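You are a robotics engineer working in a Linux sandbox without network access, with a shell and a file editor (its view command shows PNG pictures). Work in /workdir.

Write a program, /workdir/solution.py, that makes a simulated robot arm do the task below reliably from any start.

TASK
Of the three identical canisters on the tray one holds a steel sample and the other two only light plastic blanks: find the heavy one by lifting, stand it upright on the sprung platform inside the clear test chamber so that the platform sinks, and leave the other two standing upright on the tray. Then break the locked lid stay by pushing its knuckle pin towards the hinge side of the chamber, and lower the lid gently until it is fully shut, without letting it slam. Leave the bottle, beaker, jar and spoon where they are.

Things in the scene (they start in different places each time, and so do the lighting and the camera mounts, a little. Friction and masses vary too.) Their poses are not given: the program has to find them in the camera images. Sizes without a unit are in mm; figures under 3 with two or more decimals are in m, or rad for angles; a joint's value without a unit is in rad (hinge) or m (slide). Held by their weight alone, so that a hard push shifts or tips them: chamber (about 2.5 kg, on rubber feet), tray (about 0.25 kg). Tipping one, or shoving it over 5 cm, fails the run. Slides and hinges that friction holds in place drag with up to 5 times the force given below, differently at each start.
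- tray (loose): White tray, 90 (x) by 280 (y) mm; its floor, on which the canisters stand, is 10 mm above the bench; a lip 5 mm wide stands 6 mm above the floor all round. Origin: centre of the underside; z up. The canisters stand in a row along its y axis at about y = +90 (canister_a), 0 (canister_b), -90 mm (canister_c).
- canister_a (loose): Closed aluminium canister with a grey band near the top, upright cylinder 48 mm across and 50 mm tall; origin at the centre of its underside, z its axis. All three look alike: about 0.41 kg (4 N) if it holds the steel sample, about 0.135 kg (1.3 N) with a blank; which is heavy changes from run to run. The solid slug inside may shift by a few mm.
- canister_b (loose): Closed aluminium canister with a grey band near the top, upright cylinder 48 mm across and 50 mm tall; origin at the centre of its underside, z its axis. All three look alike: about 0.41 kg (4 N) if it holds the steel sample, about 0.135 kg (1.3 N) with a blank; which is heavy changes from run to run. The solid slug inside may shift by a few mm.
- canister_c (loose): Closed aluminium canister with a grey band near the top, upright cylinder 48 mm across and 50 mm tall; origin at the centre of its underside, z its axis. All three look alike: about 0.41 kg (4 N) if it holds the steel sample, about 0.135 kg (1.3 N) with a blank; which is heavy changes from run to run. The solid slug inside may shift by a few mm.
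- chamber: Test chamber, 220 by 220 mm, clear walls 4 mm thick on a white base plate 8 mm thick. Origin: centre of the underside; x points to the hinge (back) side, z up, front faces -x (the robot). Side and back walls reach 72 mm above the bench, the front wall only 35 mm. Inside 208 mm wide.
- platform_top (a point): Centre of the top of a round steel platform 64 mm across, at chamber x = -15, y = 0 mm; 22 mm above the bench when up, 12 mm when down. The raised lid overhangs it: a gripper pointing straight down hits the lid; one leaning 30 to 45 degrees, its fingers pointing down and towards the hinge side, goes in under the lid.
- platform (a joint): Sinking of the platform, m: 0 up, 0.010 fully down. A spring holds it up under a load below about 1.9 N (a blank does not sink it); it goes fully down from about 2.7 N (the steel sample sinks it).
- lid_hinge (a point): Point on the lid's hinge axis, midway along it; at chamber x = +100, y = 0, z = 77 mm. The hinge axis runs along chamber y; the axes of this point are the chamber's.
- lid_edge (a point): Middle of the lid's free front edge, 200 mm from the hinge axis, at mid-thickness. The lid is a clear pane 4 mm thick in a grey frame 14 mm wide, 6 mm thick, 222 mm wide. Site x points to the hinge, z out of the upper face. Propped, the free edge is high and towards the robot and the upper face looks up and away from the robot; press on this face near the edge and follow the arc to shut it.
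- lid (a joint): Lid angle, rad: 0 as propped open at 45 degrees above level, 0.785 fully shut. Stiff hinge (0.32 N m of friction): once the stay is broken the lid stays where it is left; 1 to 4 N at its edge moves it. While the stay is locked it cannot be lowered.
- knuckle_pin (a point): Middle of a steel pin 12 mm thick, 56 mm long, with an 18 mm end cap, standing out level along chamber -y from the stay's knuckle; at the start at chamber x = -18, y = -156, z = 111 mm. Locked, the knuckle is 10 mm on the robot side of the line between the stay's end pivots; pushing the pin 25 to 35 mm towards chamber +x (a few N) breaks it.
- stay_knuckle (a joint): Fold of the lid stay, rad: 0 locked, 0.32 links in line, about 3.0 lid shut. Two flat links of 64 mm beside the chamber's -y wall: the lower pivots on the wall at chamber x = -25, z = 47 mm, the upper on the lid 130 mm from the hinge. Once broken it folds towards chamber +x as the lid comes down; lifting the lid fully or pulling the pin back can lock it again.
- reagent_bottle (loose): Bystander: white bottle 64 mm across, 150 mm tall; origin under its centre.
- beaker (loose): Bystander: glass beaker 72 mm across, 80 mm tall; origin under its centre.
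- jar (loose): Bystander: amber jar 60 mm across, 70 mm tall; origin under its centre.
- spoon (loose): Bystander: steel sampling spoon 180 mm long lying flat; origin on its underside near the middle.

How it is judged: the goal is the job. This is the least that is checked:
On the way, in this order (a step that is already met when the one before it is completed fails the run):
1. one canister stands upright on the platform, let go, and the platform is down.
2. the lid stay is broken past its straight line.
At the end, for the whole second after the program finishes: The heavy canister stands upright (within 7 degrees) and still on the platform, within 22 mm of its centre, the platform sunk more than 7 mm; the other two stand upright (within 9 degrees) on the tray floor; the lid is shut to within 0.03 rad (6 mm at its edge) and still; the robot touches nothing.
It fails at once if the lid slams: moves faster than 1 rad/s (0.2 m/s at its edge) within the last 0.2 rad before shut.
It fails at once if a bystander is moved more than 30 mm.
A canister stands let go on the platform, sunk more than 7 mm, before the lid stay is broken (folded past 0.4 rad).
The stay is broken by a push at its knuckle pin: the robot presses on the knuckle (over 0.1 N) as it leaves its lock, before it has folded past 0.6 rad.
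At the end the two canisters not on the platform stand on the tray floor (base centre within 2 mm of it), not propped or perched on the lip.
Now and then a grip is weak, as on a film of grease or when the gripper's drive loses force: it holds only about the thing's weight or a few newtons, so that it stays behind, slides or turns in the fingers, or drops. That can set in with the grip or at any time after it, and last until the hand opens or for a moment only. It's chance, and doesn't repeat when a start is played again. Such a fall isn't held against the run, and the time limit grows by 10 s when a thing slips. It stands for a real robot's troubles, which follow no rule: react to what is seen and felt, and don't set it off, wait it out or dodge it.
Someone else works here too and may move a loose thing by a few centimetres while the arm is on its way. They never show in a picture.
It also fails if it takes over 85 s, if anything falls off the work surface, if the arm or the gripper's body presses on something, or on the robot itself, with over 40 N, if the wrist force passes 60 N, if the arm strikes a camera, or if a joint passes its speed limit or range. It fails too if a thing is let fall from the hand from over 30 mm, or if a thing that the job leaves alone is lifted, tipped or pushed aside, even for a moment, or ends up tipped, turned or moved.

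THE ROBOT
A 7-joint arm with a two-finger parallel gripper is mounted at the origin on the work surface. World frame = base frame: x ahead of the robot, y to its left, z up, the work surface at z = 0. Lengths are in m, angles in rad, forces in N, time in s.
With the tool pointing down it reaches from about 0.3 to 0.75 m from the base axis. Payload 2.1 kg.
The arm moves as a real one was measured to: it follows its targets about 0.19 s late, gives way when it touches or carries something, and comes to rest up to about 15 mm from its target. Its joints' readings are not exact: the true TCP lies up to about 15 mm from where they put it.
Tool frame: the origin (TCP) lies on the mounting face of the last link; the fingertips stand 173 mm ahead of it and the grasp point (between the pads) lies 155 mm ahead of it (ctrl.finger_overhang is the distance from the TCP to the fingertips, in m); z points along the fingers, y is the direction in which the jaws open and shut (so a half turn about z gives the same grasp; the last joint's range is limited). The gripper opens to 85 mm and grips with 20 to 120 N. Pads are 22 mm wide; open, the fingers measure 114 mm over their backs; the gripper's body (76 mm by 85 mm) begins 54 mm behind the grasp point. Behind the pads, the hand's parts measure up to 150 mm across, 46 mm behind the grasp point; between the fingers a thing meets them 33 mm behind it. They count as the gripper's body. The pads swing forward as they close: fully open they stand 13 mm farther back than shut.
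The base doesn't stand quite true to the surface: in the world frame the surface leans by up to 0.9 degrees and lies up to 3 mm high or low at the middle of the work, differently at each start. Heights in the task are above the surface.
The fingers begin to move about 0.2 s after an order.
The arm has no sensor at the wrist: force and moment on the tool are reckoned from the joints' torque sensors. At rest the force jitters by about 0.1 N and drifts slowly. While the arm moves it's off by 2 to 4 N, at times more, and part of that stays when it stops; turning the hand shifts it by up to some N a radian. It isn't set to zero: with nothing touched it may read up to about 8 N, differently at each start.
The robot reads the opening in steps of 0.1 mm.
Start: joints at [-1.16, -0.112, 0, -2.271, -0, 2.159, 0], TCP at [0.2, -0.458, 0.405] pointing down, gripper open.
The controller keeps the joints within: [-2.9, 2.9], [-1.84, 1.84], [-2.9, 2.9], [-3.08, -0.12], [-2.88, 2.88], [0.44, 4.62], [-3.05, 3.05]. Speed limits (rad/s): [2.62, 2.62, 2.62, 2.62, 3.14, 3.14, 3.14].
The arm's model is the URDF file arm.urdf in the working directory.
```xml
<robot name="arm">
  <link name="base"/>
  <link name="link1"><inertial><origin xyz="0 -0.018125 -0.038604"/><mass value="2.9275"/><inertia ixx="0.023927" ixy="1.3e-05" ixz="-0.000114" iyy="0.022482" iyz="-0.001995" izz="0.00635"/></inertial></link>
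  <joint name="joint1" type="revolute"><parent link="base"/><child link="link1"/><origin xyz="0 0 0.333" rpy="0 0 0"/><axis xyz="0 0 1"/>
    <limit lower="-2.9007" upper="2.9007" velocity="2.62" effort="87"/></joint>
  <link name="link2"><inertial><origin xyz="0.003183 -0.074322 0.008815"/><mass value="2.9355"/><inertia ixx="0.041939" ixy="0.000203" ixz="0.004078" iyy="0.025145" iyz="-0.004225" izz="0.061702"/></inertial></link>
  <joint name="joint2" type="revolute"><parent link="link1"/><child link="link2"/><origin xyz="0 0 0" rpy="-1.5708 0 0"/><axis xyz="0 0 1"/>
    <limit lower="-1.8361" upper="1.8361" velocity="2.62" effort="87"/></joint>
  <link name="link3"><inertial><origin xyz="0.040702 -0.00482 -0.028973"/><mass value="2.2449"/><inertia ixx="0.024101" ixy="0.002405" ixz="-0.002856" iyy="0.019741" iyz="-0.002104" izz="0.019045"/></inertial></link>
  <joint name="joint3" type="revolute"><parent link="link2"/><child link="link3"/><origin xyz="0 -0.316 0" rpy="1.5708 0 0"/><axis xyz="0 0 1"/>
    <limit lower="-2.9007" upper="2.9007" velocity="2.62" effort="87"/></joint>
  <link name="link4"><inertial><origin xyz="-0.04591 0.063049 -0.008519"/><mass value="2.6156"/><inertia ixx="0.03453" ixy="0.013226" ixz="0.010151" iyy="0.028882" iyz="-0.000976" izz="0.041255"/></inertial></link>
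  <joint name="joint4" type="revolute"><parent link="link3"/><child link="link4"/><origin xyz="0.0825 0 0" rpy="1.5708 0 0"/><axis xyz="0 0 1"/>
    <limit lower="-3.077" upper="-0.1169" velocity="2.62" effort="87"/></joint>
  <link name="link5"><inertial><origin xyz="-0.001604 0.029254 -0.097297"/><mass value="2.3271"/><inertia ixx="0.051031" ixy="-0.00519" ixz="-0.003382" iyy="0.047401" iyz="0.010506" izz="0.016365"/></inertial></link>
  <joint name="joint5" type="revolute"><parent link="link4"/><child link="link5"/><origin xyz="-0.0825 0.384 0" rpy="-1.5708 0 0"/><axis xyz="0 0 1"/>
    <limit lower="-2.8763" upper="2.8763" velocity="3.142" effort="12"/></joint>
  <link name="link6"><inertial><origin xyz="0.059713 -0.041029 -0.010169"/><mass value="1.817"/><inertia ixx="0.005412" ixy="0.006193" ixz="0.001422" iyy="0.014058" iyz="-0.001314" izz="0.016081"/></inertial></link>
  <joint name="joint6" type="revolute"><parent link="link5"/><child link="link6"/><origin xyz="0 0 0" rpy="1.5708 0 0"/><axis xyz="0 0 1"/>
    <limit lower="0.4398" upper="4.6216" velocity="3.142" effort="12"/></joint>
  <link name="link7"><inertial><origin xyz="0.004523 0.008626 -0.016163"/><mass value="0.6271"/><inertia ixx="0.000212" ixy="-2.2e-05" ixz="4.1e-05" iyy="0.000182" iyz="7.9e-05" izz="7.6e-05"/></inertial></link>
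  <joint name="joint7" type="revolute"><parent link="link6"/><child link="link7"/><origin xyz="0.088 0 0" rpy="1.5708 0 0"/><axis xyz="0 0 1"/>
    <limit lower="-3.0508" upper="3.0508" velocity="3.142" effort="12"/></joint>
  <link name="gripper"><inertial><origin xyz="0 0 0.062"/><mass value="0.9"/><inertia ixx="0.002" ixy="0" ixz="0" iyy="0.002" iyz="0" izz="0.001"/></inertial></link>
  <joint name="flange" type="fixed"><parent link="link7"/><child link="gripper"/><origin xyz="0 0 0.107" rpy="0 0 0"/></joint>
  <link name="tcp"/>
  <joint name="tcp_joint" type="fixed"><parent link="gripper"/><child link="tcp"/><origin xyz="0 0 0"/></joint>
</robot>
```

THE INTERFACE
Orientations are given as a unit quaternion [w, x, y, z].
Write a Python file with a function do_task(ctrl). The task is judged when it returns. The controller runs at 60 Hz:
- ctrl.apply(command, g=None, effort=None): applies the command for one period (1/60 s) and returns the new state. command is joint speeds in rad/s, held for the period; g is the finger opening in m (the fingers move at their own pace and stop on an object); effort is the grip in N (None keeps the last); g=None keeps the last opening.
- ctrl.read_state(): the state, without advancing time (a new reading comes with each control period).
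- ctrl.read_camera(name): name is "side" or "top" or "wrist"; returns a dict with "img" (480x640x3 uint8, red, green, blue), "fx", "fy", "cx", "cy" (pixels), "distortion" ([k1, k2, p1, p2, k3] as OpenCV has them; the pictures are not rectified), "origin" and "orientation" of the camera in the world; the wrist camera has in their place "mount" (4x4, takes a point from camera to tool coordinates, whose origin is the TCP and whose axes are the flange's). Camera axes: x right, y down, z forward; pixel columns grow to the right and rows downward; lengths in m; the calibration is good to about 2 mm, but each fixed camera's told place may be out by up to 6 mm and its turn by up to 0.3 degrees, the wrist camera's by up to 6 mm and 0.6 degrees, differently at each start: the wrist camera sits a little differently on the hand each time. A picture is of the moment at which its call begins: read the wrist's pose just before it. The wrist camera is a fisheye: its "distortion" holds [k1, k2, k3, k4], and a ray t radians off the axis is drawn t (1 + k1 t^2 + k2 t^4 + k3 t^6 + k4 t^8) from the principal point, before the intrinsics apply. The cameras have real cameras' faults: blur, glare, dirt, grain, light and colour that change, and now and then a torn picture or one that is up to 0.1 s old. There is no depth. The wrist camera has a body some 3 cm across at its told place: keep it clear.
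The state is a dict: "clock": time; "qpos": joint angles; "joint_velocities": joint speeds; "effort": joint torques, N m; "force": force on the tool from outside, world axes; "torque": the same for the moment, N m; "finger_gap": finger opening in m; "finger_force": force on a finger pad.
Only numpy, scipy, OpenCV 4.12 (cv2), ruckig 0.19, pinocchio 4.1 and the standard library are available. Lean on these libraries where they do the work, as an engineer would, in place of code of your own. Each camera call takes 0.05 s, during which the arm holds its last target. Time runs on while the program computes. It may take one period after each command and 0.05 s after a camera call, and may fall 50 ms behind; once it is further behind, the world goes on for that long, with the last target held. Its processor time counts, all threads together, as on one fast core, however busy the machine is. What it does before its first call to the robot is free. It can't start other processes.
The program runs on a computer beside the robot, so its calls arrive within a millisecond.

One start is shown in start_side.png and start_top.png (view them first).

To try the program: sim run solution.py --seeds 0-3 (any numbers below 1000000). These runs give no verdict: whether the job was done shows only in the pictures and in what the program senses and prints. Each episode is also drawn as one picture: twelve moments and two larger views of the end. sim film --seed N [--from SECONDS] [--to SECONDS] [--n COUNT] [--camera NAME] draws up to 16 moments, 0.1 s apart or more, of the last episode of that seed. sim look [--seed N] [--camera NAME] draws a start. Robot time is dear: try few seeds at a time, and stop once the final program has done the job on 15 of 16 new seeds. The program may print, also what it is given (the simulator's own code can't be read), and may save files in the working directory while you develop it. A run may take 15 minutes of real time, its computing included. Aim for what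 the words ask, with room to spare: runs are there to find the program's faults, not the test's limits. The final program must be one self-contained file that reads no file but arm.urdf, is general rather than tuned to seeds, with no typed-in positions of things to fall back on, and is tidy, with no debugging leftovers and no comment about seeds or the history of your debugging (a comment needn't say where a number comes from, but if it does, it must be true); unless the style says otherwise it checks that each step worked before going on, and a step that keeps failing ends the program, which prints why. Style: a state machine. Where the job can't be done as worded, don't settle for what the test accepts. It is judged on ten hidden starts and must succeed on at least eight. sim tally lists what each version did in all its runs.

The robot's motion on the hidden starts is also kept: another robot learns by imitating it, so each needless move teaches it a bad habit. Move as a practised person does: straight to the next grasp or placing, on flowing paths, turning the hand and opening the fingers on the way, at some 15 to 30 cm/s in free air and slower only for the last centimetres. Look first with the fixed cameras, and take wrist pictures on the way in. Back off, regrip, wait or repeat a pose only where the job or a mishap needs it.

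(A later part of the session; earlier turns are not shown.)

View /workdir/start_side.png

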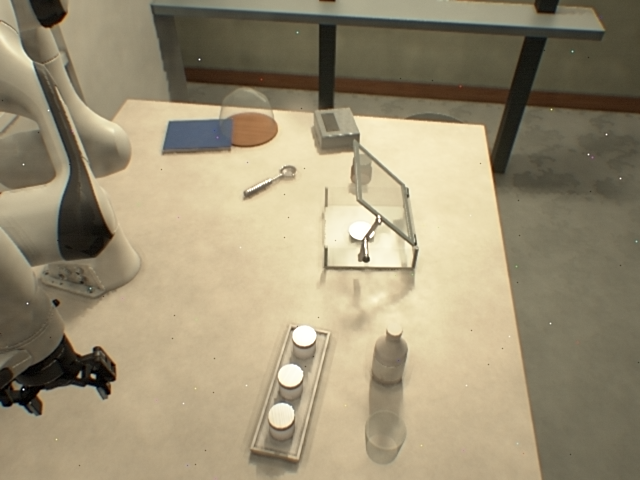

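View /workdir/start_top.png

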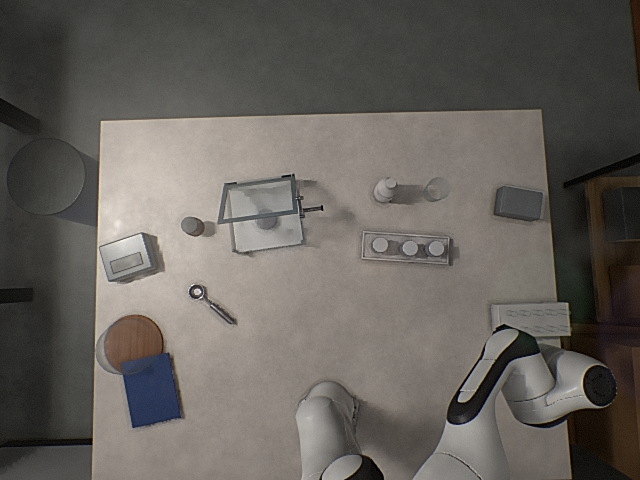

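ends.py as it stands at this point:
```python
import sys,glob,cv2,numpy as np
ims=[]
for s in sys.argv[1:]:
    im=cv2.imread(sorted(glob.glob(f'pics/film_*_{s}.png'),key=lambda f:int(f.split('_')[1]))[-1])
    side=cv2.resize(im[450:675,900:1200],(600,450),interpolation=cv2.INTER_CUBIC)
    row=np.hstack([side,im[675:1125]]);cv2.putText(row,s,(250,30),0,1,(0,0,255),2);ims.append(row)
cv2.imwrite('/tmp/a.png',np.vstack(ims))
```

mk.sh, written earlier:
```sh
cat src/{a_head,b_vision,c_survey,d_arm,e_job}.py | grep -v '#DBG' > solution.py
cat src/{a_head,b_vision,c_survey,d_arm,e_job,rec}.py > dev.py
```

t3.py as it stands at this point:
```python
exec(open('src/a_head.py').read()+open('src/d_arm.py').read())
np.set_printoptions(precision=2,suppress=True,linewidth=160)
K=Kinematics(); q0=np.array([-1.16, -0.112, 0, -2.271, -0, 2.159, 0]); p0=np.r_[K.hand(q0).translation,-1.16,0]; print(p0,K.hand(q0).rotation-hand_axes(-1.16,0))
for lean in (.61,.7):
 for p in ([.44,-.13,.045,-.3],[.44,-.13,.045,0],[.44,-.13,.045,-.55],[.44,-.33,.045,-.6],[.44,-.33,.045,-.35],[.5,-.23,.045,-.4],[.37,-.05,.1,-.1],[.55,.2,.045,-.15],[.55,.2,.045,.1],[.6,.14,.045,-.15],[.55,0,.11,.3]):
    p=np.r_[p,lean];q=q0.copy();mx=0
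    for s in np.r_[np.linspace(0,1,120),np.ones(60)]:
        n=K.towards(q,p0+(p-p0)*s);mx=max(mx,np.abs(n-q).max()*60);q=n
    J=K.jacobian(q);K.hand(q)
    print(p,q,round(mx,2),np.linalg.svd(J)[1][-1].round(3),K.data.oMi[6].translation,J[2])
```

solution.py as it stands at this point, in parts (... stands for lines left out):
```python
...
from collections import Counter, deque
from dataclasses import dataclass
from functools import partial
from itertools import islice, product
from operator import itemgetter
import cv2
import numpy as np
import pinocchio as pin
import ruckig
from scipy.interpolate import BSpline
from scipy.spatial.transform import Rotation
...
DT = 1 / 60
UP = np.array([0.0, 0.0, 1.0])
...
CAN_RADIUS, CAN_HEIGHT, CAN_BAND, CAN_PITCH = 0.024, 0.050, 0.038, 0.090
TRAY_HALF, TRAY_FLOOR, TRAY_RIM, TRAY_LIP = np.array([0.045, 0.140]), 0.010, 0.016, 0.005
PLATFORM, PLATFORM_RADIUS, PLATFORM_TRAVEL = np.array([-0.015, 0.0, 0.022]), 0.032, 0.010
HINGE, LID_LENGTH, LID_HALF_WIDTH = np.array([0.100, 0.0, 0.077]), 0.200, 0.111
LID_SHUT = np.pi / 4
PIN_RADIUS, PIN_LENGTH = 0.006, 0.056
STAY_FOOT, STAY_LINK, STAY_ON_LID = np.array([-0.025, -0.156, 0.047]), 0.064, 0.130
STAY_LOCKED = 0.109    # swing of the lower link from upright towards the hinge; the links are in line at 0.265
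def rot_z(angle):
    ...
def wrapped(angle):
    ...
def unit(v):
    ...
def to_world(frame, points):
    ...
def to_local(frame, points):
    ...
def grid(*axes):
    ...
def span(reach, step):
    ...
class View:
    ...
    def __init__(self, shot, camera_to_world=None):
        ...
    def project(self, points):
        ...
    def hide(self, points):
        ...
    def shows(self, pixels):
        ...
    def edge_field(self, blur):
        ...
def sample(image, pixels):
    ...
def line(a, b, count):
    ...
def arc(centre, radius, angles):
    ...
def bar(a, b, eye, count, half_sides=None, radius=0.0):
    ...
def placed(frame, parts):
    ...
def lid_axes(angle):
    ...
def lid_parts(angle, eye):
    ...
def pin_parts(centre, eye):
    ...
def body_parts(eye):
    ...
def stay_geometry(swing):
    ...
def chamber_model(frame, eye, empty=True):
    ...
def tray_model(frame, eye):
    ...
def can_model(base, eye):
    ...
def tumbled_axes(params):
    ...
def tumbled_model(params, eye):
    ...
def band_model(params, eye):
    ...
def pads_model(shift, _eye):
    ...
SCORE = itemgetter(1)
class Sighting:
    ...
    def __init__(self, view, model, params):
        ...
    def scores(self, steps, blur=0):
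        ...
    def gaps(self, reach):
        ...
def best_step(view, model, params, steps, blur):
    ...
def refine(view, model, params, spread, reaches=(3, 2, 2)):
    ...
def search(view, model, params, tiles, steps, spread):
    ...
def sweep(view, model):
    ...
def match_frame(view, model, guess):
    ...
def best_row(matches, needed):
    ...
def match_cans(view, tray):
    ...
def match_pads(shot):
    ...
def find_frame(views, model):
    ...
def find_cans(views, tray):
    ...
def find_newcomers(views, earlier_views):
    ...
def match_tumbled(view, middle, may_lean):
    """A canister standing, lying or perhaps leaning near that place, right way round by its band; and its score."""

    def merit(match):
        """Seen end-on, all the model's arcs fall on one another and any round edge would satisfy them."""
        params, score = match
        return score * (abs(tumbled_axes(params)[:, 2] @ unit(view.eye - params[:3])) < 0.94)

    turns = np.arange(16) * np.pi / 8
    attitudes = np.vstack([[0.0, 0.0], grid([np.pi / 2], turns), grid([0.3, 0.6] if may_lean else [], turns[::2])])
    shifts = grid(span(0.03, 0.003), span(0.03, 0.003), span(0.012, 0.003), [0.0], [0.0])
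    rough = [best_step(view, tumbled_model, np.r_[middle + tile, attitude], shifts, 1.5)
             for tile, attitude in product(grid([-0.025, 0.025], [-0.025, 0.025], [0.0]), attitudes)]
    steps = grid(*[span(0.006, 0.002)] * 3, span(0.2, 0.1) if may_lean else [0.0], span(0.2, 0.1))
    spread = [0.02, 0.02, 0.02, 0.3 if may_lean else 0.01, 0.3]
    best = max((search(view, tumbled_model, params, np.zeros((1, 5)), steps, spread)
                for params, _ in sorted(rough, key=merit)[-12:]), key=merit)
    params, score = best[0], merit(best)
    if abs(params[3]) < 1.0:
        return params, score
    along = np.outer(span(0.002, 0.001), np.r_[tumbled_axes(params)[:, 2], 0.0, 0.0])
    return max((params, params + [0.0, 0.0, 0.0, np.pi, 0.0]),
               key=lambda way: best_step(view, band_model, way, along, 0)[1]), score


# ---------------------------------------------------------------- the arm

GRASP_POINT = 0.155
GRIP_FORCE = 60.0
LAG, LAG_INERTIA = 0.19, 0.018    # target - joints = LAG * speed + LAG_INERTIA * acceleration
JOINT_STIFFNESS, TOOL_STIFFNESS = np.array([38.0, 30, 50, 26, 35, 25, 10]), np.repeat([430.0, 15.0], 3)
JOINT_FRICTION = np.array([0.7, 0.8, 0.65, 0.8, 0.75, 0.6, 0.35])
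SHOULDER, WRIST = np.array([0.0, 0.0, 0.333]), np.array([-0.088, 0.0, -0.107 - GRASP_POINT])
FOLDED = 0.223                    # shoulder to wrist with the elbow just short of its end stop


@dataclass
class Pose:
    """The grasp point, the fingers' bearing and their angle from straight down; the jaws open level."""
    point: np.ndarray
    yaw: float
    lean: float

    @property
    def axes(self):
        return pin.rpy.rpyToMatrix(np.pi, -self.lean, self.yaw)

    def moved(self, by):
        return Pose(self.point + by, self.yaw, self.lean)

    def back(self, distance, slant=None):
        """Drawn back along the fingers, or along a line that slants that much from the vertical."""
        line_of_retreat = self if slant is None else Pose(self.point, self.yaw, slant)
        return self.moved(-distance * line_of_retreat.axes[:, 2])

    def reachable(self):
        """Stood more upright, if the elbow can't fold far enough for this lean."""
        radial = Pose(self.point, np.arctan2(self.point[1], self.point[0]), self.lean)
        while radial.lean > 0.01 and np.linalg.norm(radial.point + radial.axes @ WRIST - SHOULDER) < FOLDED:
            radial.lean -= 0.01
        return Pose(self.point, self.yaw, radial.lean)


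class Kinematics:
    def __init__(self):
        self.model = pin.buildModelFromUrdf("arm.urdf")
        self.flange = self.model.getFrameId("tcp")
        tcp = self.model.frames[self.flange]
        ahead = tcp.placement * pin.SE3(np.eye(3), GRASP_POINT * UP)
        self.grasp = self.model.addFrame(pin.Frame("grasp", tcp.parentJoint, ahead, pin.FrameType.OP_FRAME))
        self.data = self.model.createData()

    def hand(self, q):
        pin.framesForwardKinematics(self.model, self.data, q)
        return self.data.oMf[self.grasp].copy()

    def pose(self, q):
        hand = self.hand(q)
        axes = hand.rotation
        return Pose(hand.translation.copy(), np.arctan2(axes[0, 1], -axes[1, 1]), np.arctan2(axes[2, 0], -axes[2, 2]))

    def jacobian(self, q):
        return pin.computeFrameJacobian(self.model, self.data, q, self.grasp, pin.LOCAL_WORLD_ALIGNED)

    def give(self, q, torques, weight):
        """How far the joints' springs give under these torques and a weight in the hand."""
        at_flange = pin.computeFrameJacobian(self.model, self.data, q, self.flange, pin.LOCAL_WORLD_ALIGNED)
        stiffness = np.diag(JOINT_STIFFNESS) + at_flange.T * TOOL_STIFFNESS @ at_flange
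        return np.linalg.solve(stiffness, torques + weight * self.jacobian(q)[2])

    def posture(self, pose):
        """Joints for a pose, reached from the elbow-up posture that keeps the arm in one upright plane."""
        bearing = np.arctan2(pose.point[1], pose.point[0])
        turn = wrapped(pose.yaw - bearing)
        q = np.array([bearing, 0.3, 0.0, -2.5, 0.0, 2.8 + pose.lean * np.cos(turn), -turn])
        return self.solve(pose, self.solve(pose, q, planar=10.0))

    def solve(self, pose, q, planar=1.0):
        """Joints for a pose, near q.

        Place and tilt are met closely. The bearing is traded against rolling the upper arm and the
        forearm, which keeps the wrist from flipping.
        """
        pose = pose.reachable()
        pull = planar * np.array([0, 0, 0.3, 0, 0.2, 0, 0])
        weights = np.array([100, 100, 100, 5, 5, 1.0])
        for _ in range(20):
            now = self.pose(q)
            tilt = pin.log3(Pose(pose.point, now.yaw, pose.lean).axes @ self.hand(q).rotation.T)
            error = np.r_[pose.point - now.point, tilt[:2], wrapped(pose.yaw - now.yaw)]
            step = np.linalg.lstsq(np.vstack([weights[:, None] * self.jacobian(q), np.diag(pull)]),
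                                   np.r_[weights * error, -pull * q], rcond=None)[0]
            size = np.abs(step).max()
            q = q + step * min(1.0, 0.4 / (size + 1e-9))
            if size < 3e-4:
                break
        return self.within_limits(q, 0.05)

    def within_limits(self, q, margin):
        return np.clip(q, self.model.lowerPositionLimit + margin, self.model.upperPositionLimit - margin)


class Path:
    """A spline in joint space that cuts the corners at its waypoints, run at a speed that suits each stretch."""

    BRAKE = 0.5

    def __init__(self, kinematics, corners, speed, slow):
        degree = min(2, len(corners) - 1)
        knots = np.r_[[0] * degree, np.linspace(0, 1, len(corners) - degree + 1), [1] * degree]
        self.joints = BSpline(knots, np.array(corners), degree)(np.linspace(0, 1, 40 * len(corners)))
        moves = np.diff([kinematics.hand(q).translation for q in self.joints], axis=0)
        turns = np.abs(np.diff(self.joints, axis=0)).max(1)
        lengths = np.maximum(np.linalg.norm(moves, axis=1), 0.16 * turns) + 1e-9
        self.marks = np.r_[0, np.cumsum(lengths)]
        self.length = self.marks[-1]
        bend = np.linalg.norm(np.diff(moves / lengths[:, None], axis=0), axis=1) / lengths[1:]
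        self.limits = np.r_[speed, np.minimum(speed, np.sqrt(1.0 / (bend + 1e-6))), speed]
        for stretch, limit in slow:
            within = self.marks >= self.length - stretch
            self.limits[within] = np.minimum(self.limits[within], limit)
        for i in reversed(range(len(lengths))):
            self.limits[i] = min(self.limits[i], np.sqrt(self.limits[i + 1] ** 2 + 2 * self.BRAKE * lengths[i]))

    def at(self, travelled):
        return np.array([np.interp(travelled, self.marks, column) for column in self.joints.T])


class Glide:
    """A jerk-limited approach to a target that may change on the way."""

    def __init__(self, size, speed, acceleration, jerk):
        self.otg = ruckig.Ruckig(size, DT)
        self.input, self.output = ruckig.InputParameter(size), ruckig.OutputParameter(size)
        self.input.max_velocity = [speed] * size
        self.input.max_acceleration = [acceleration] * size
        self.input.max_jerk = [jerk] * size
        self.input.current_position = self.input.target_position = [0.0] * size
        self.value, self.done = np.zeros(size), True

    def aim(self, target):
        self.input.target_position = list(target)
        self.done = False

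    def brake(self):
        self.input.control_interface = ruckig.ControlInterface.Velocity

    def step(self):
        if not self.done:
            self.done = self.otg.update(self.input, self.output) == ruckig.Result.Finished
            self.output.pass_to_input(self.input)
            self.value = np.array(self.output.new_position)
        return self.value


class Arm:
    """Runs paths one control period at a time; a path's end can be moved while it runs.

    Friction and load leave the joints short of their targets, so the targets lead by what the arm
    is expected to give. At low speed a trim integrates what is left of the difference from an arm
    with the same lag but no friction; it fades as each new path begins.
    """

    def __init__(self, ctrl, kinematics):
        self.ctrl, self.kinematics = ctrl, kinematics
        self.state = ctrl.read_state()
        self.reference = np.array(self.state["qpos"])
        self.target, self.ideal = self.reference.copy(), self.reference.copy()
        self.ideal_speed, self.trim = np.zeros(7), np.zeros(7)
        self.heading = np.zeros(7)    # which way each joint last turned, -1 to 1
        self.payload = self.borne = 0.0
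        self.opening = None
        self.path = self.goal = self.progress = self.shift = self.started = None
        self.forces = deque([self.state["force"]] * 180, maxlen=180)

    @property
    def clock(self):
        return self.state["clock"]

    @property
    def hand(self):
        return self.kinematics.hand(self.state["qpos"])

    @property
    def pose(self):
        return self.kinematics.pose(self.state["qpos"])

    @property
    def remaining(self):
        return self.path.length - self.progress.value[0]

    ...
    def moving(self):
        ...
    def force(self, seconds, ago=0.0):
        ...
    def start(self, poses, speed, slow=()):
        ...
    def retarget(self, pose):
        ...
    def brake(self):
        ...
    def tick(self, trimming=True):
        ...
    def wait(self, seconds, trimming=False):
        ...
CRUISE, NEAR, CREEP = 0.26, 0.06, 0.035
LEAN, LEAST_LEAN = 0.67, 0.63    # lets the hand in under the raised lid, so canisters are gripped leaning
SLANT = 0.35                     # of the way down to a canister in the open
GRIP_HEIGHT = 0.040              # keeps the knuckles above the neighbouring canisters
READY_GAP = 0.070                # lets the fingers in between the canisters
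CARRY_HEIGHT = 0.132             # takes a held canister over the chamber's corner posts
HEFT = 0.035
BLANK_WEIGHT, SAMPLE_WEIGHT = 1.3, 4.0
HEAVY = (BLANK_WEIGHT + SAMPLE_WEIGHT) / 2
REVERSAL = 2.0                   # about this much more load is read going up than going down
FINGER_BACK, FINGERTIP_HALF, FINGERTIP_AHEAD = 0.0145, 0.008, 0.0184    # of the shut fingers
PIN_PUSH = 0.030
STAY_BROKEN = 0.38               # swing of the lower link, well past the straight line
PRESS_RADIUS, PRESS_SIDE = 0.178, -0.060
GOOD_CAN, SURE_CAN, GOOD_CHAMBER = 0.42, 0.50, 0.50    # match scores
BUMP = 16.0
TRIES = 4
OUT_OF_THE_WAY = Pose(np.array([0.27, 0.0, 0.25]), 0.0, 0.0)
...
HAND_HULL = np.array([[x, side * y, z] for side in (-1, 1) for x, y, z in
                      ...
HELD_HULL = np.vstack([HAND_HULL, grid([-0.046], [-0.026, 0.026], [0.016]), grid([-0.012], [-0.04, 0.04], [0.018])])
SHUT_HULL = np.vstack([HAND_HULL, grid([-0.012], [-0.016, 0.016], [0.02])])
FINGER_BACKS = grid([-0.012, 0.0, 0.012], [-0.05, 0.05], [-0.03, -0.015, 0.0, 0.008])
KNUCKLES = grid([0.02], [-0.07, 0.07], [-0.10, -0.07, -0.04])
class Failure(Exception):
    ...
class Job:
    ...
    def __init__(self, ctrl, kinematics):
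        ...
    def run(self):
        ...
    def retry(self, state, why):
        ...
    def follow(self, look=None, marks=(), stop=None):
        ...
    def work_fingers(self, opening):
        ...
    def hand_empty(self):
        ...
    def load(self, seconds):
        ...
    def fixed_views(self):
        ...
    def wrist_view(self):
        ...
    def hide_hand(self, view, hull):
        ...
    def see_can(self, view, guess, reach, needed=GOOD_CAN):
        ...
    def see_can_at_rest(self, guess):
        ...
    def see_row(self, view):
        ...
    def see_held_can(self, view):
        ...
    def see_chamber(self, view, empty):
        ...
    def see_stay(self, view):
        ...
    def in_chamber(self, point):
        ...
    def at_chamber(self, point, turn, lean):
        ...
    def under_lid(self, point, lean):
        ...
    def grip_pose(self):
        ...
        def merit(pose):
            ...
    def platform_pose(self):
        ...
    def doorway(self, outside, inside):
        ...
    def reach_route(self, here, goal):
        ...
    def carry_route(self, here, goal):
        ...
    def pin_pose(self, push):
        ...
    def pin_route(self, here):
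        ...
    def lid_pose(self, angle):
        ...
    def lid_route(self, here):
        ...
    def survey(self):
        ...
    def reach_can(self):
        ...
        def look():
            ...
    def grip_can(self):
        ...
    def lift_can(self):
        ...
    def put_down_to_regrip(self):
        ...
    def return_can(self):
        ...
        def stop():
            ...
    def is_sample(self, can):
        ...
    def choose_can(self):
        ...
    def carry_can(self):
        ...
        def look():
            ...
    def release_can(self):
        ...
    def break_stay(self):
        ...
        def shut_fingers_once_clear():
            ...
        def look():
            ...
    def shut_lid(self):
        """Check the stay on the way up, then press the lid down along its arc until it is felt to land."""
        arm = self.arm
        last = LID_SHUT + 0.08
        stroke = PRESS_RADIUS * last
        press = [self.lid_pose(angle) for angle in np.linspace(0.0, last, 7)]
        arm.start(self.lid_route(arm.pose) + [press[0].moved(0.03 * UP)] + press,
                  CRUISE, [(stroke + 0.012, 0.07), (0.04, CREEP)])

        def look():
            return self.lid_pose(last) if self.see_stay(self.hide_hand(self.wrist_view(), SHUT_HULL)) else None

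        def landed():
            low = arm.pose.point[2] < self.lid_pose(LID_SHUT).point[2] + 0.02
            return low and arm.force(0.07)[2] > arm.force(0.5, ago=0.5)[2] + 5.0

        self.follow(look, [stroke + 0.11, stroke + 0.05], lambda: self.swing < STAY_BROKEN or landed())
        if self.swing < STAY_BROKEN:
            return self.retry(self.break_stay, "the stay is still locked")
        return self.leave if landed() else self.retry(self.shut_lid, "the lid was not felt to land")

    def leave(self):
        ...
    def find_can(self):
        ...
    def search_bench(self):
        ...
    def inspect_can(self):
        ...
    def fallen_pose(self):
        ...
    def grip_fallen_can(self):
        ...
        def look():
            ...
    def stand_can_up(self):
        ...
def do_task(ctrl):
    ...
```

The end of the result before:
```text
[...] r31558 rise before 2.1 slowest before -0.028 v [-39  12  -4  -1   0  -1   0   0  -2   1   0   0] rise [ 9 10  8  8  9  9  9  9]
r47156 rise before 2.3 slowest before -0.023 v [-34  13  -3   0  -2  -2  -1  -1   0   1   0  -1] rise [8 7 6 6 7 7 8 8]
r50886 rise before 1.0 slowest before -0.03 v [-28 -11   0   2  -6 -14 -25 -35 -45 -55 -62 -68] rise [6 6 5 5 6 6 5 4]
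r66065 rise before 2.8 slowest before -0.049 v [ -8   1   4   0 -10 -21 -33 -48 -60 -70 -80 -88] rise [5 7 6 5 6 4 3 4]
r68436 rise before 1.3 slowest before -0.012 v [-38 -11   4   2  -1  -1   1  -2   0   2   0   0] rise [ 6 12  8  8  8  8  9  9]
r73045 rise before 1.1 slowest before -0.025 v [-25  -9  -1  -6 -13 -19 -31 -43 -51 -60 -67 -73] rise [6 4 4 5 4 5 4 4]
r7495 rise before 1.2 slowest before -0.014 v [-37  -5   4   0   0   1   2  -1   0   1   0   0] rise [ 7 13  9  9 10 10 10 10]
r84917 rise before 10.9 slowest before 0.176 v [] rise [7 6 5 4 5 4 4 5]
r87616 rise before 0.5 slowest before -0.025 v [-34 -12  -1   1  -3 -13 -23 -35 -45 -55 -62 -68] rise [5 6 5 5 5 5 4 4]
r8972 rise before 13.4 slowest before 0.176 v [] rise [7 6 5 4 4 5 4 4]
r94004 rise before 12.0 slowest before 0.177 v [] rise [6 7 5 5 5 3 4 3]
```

```bash
cd /workdir && python3 - <<'E'
def sub(f,a,b):
    s=open(f).read();assert a in s,(f,a);open(f,'w').write(s.replace(a,b,1))
sub('src/e_job.py','''            low = arm.pose.point[2] < self.lid_pose(LID_SHUT).point[2] + 0.02
            return low and arm.force(0.07)[2] > arm.force(0.5, ago=0.5)[2] + 5.0
''','''            """At the bottom of the stroke, with the hand stalled and pressing harder than it did on the way."""
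            low = arm.remaining < 0.045 and arm.pose.point[2] < self.lid_pose(LID_SHUT).point[2] + 0.02
            return low and abs(arm.velocity[2]) < 0.015 and arm.force(0.07)[2] > arm.force(0.5, ago=0.5)[2] + 5.0
''')
sub('src/e_job.py',"last = LID_SHUT + 0.08","last = LID_SHUT + 0.10")
sub('src/d_arm.py','''    @property
    def remaining(self):''','''    @property
    def velocity(self):
        return self.kinematics.jacobian(self.state["qpos"])[:3] @ self.state["joint_velocities"]

    @property
    def remaining(self):''')
E
bash mk.sh; sim run solution.py --seeds 105 > f3.txt 2>&1; cat f3.txt;  python3 ends.py 105
```

View /tmp/a.png

```text
seed 105: ran (25.52 s, 0.78 s of it while the program computed)
  peaks (forces smoothed over 0.04 s; joint_speed as a share of its limit): {'wrist_N': 13.96, 'joint_speed': 0.52}; upsets: ['chamber was moved 29 mm at 12.4 s']
  printed:
      0.0 s  survey
      0.9 s  reach_can
      3.8 s  grip_can
      4.2 s  lift_can
             canister 0 weighs 1.3 N going up
      5.3 s  return_can
             canister 0 weighs 1.4 N both ways
      6.8 s  choose_can
      6.8 s  reach_can
      9.1 s  grip_can
      9.6 s  lift_can
             canister 1 weighs 3.7 N going up
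     10.6 s  carry_can
     14.6 s  release_can
     15.1 s  break_stay
     18.6 s  shut_lid
     23.3 s  leave
    Done.
seed 105 drawn, picture: /workdir/pics/film_59_105.png
1 run
```

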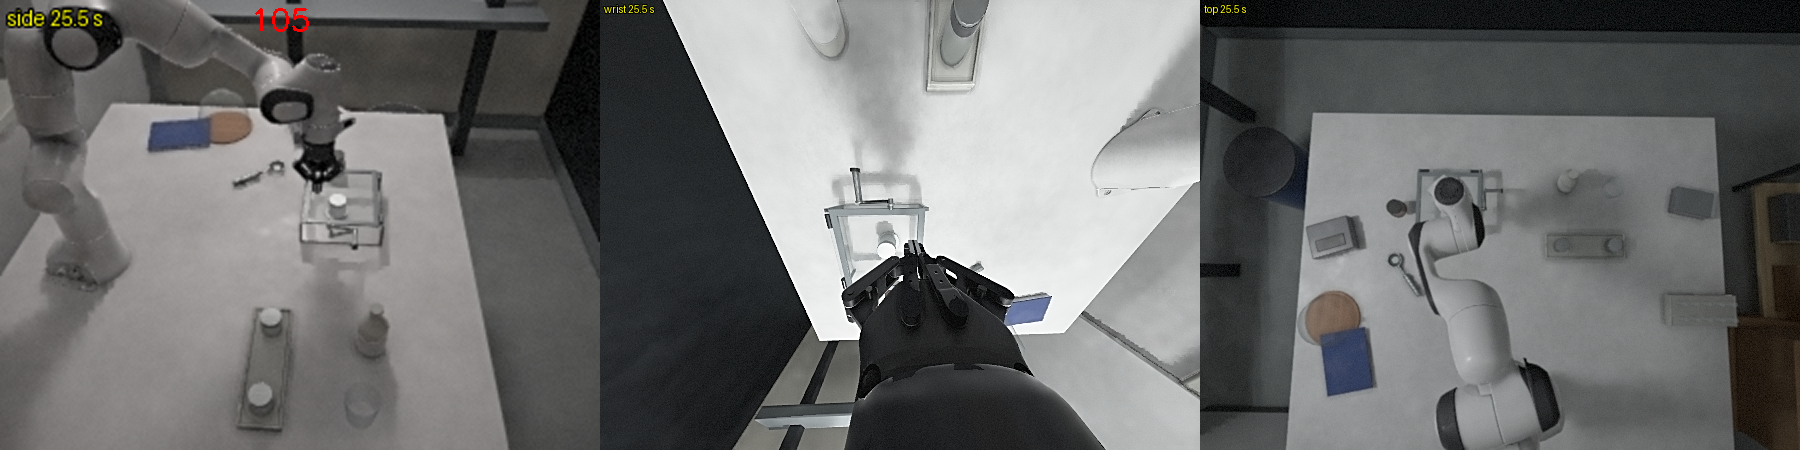

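```bash
cd /workdir && md5sum solution.py; sim run solution.py --seeds 200-203 > g1.txt 2>&1; grep -v -e ' s  [a-z_]*_can$' -e survey -e printed -e drawn g1.txt; python3 ends.py 200 201 202 203
```

View /tmp/a.png

```text
550a1b6cd0ad36b6c995ce244e5beda5  solution.py
seed 200: ran (20.51 s, 0.74 s of it while the program computed)
  peaks (forces smoothed over 0.04 s; joint_speed as a share of its limit): {'wrist_N': 13.27, 'joint_speed': 0.52}
             canister 0 weighs 4.5 N going up
     10.0 s  break_stay
     13.6 s  shut_lid
     18.3 s  leave
    Done.
seed 201: ran (25.42 s, 0.72 s of it while the program computed)
  peaks (forces smoothed over 0.04 s; joint_speed as a share of its limit): {'wrist_N': 9.87, 'joint_speed': 0.54}
             canister 0 weighs 1.1 N going up
             canister 0 weighs 1.1 N both ways
             canister 1 weighs 3.6 N going up
     15.0 s  break_stay
     18.5 s  shut_lid
     23.2 s  leave
    Done.
seed 202: ran (20.22 s, 0.72 s of it while the program computed)
  peaks (forces smoothed over 0.04 s; joint_speed as a share of its limit): {'wrist_N': 13.91, 'joint_speed': 0.54}
             canister 0 weighs 4.0 N going up
      9.7 s  break_stay
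     13.3 s  shut_lid
     18.0 s  leave
    Done.
seed 203: ran (25.23 s, 0.73 s of it while the program computed)
  peaks (forces smoothed over 0.04 s; joint_speed as a share of its limit): {'wrist_N': 14.24, 'joint_speed': 0.52}; upsets: ['chamber was moved 23 mm at 12.3 s']
             canister 0 weighs 0.8 N going up
             canister 0 weighs 0.6 N both ways
             canister 1 weighs 4.9 N going up
     14.8 s  break_stay
     18.3 s  shut_lid
     23.0 s  leave
    Done.
4 run
```

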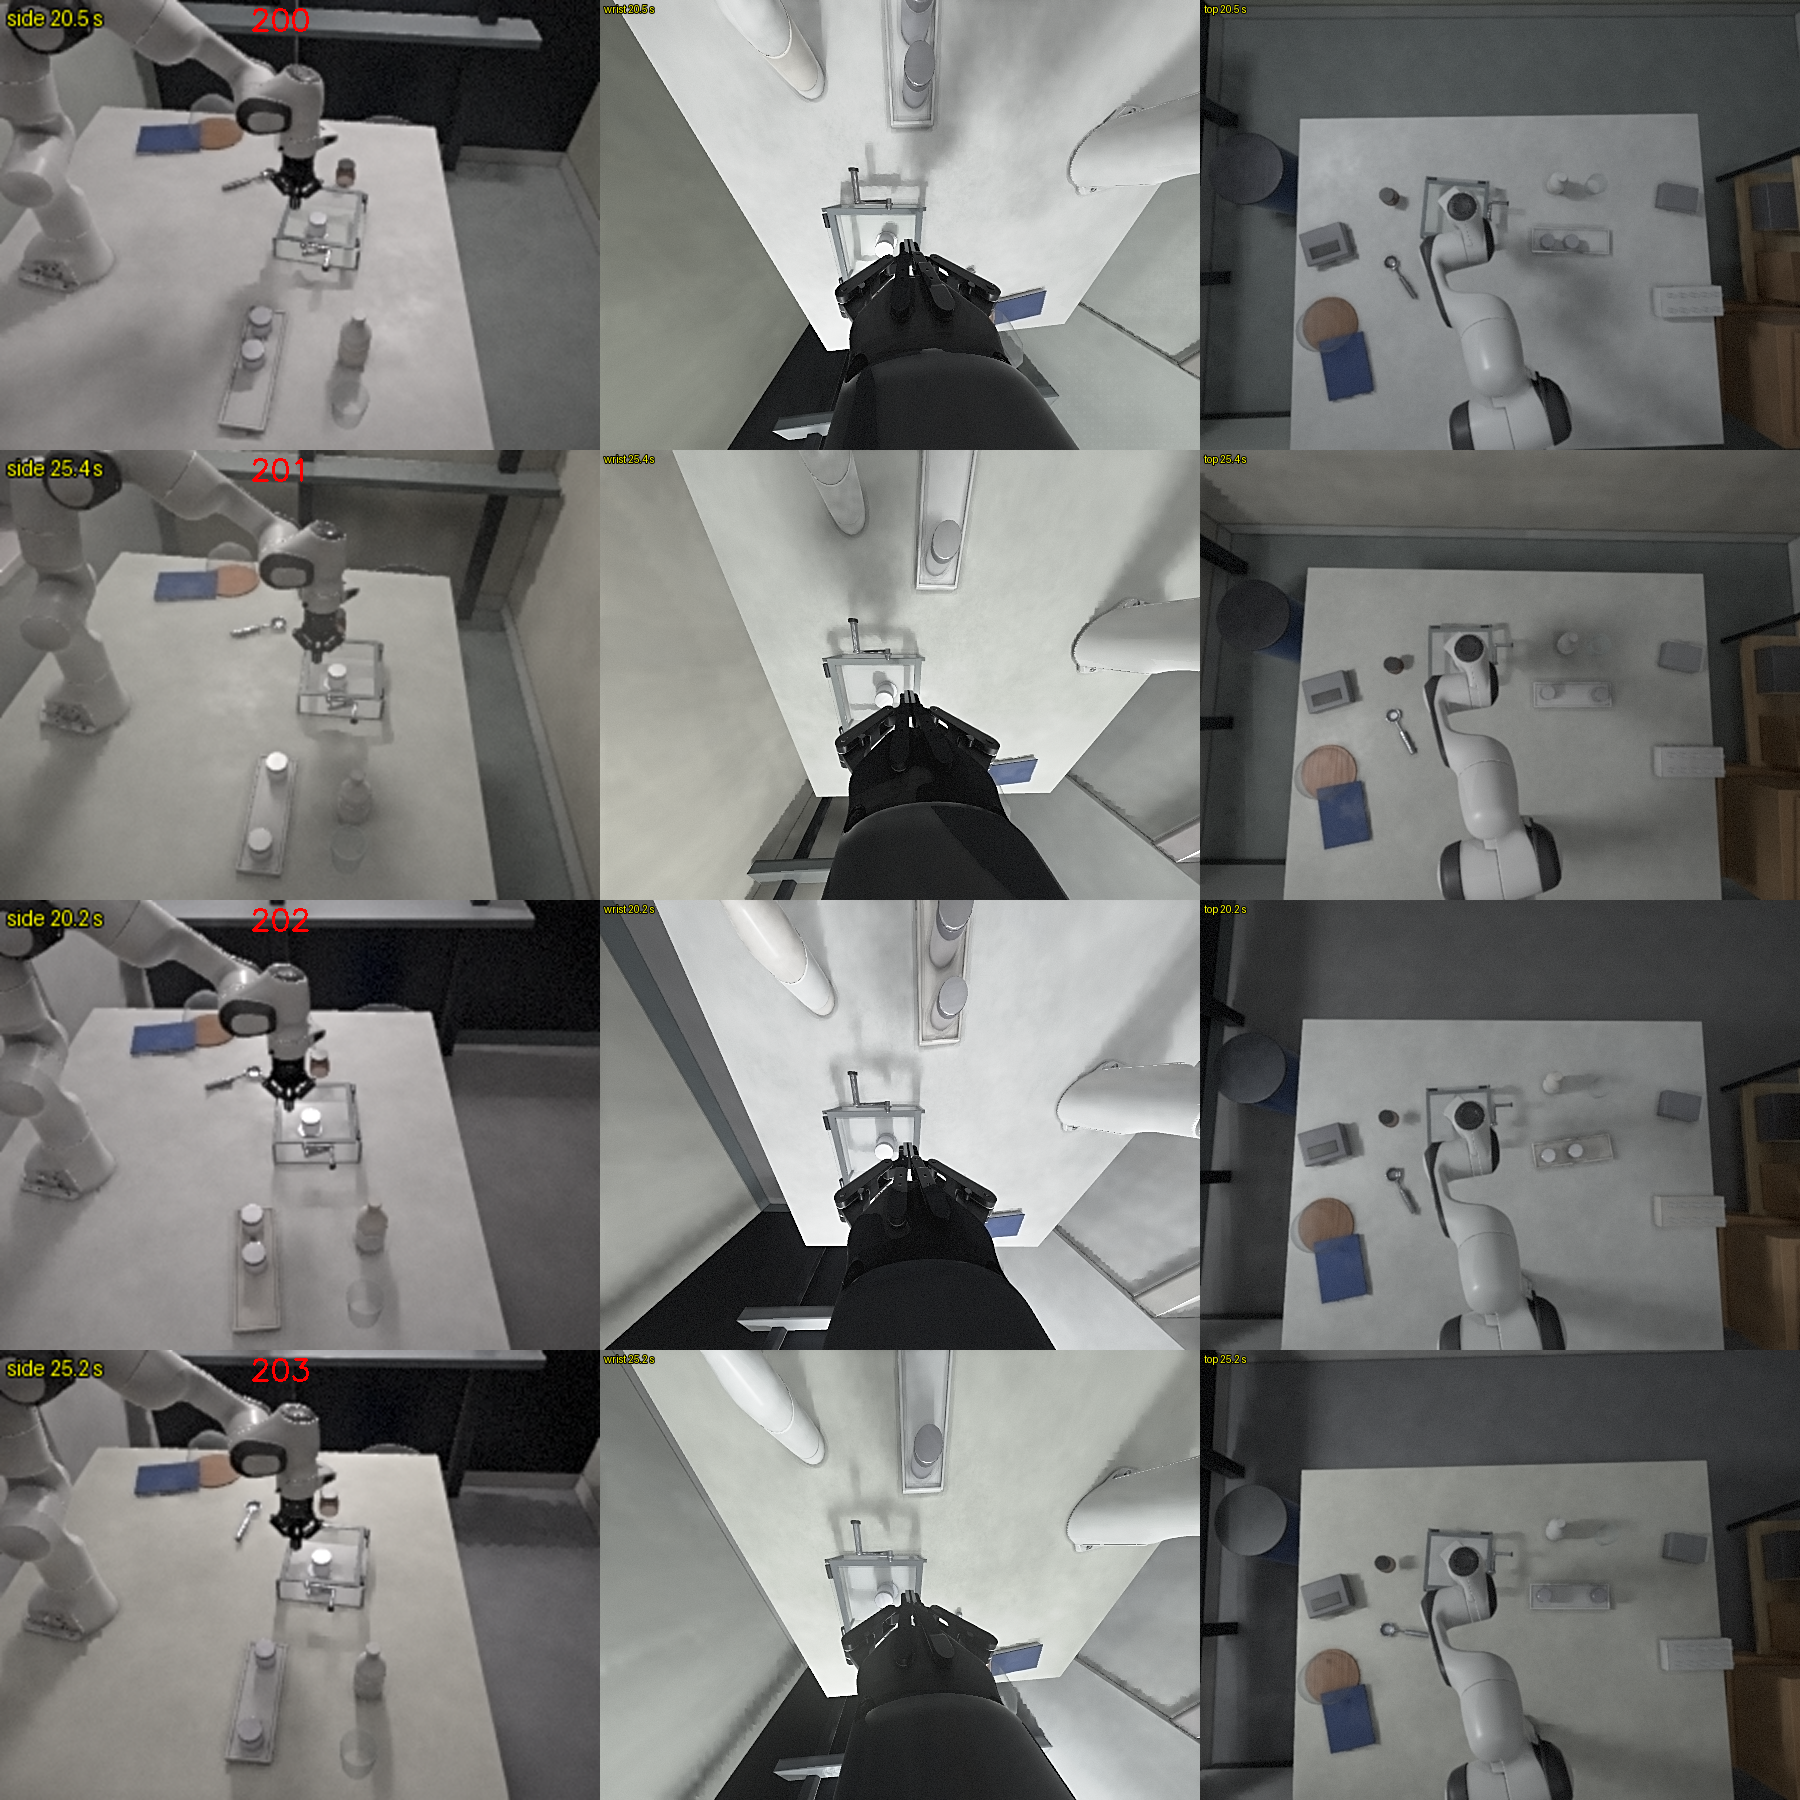

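```bash
cd /workdir && sim run solution.py --seeds 204-207 > g2.txt 2>&1; grep -v -e ' s  [a-z_]*_can$' -e survey -e printed -e drawn g2.txt; python3 ends.py 204 205 206 207
```

View /tmp/a.png

```text
seed 204: ran (25.7 s, 0.88 s of it while the program computed)
  peaks (forces smoothed over 0.04 s; joint_speed as a share of its limit): {'wrist_N': 14.05, 'joint_speed': 0.52}
             canister 0 weighs 0.9 N going up
             canister 0 weighs 1.1 N both ways
             canister 1 weighs 4.0 N going up
     15.0 s  break_stay
     18.6 s  shut_lid
     23.5 s  leave
    Done.
seed 205: ran (30.27 s, 0.76 s of it while the program computed)
  peaks (forces smoothed over 0.04 s; joint_speed as a share of its limit): {'wrist_N': 14.26, 'joint_speed': 0.52}; upsets: ['chamber was moved 21 mm at 17.0 s']
             canister 0 weighs 1.5 N going up
             canister 0 weighs 1.4 N both ways
             canister 1 weighs 1.7 N going up
             canister 1 weighs 1.6 N both ways
             canister 2 weighs 4.1 N going up
     19.8 s  break_stay
     23.3 s  shut_lid
     28.0 s  leave
    Done.
seed 206: ran (30.74 s, 0.86 s of it while the program computed)
  peaks (forces smoothed over 0.04 s; joint_speed as a share of its limit): {'wrist_N': 12.23, 'joint_speed': 0.52}; upsets: ['chamber was moved 22 mm at 17.7 s']
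             canister 0 weighs 1.1 N going up
             canister 0 weighs 1.1 N both ways
             canister 1 weighs 1.7 N going up
             canister 1 weighs 1.4 N both ways
             canister 2 weighs 4.2 N going up
     20.1 s  break_stay
     23.7 s  shut_lid
     28.5 s  leave
    Done.
seed 207: ran (25.41 s, 0.86 s of it while the program computed)
  peaks (forces smoothed over 0.04 s; joint_speed as a share of its limit): {'wrist_N': 11.2, 'joint_speed': 0.54}; upsets: ['chamber was moved 16 mm at 11.9 s']
             canister 0 weighs 1.4 N going up
             canister 0 weighs 1.4 N both ways
             canister 1 weighs 4.1 N going up
     15.0 s  break_stay
     18.5 s  shut_lid
     23.2 s  leave
    Done.
4 run
```

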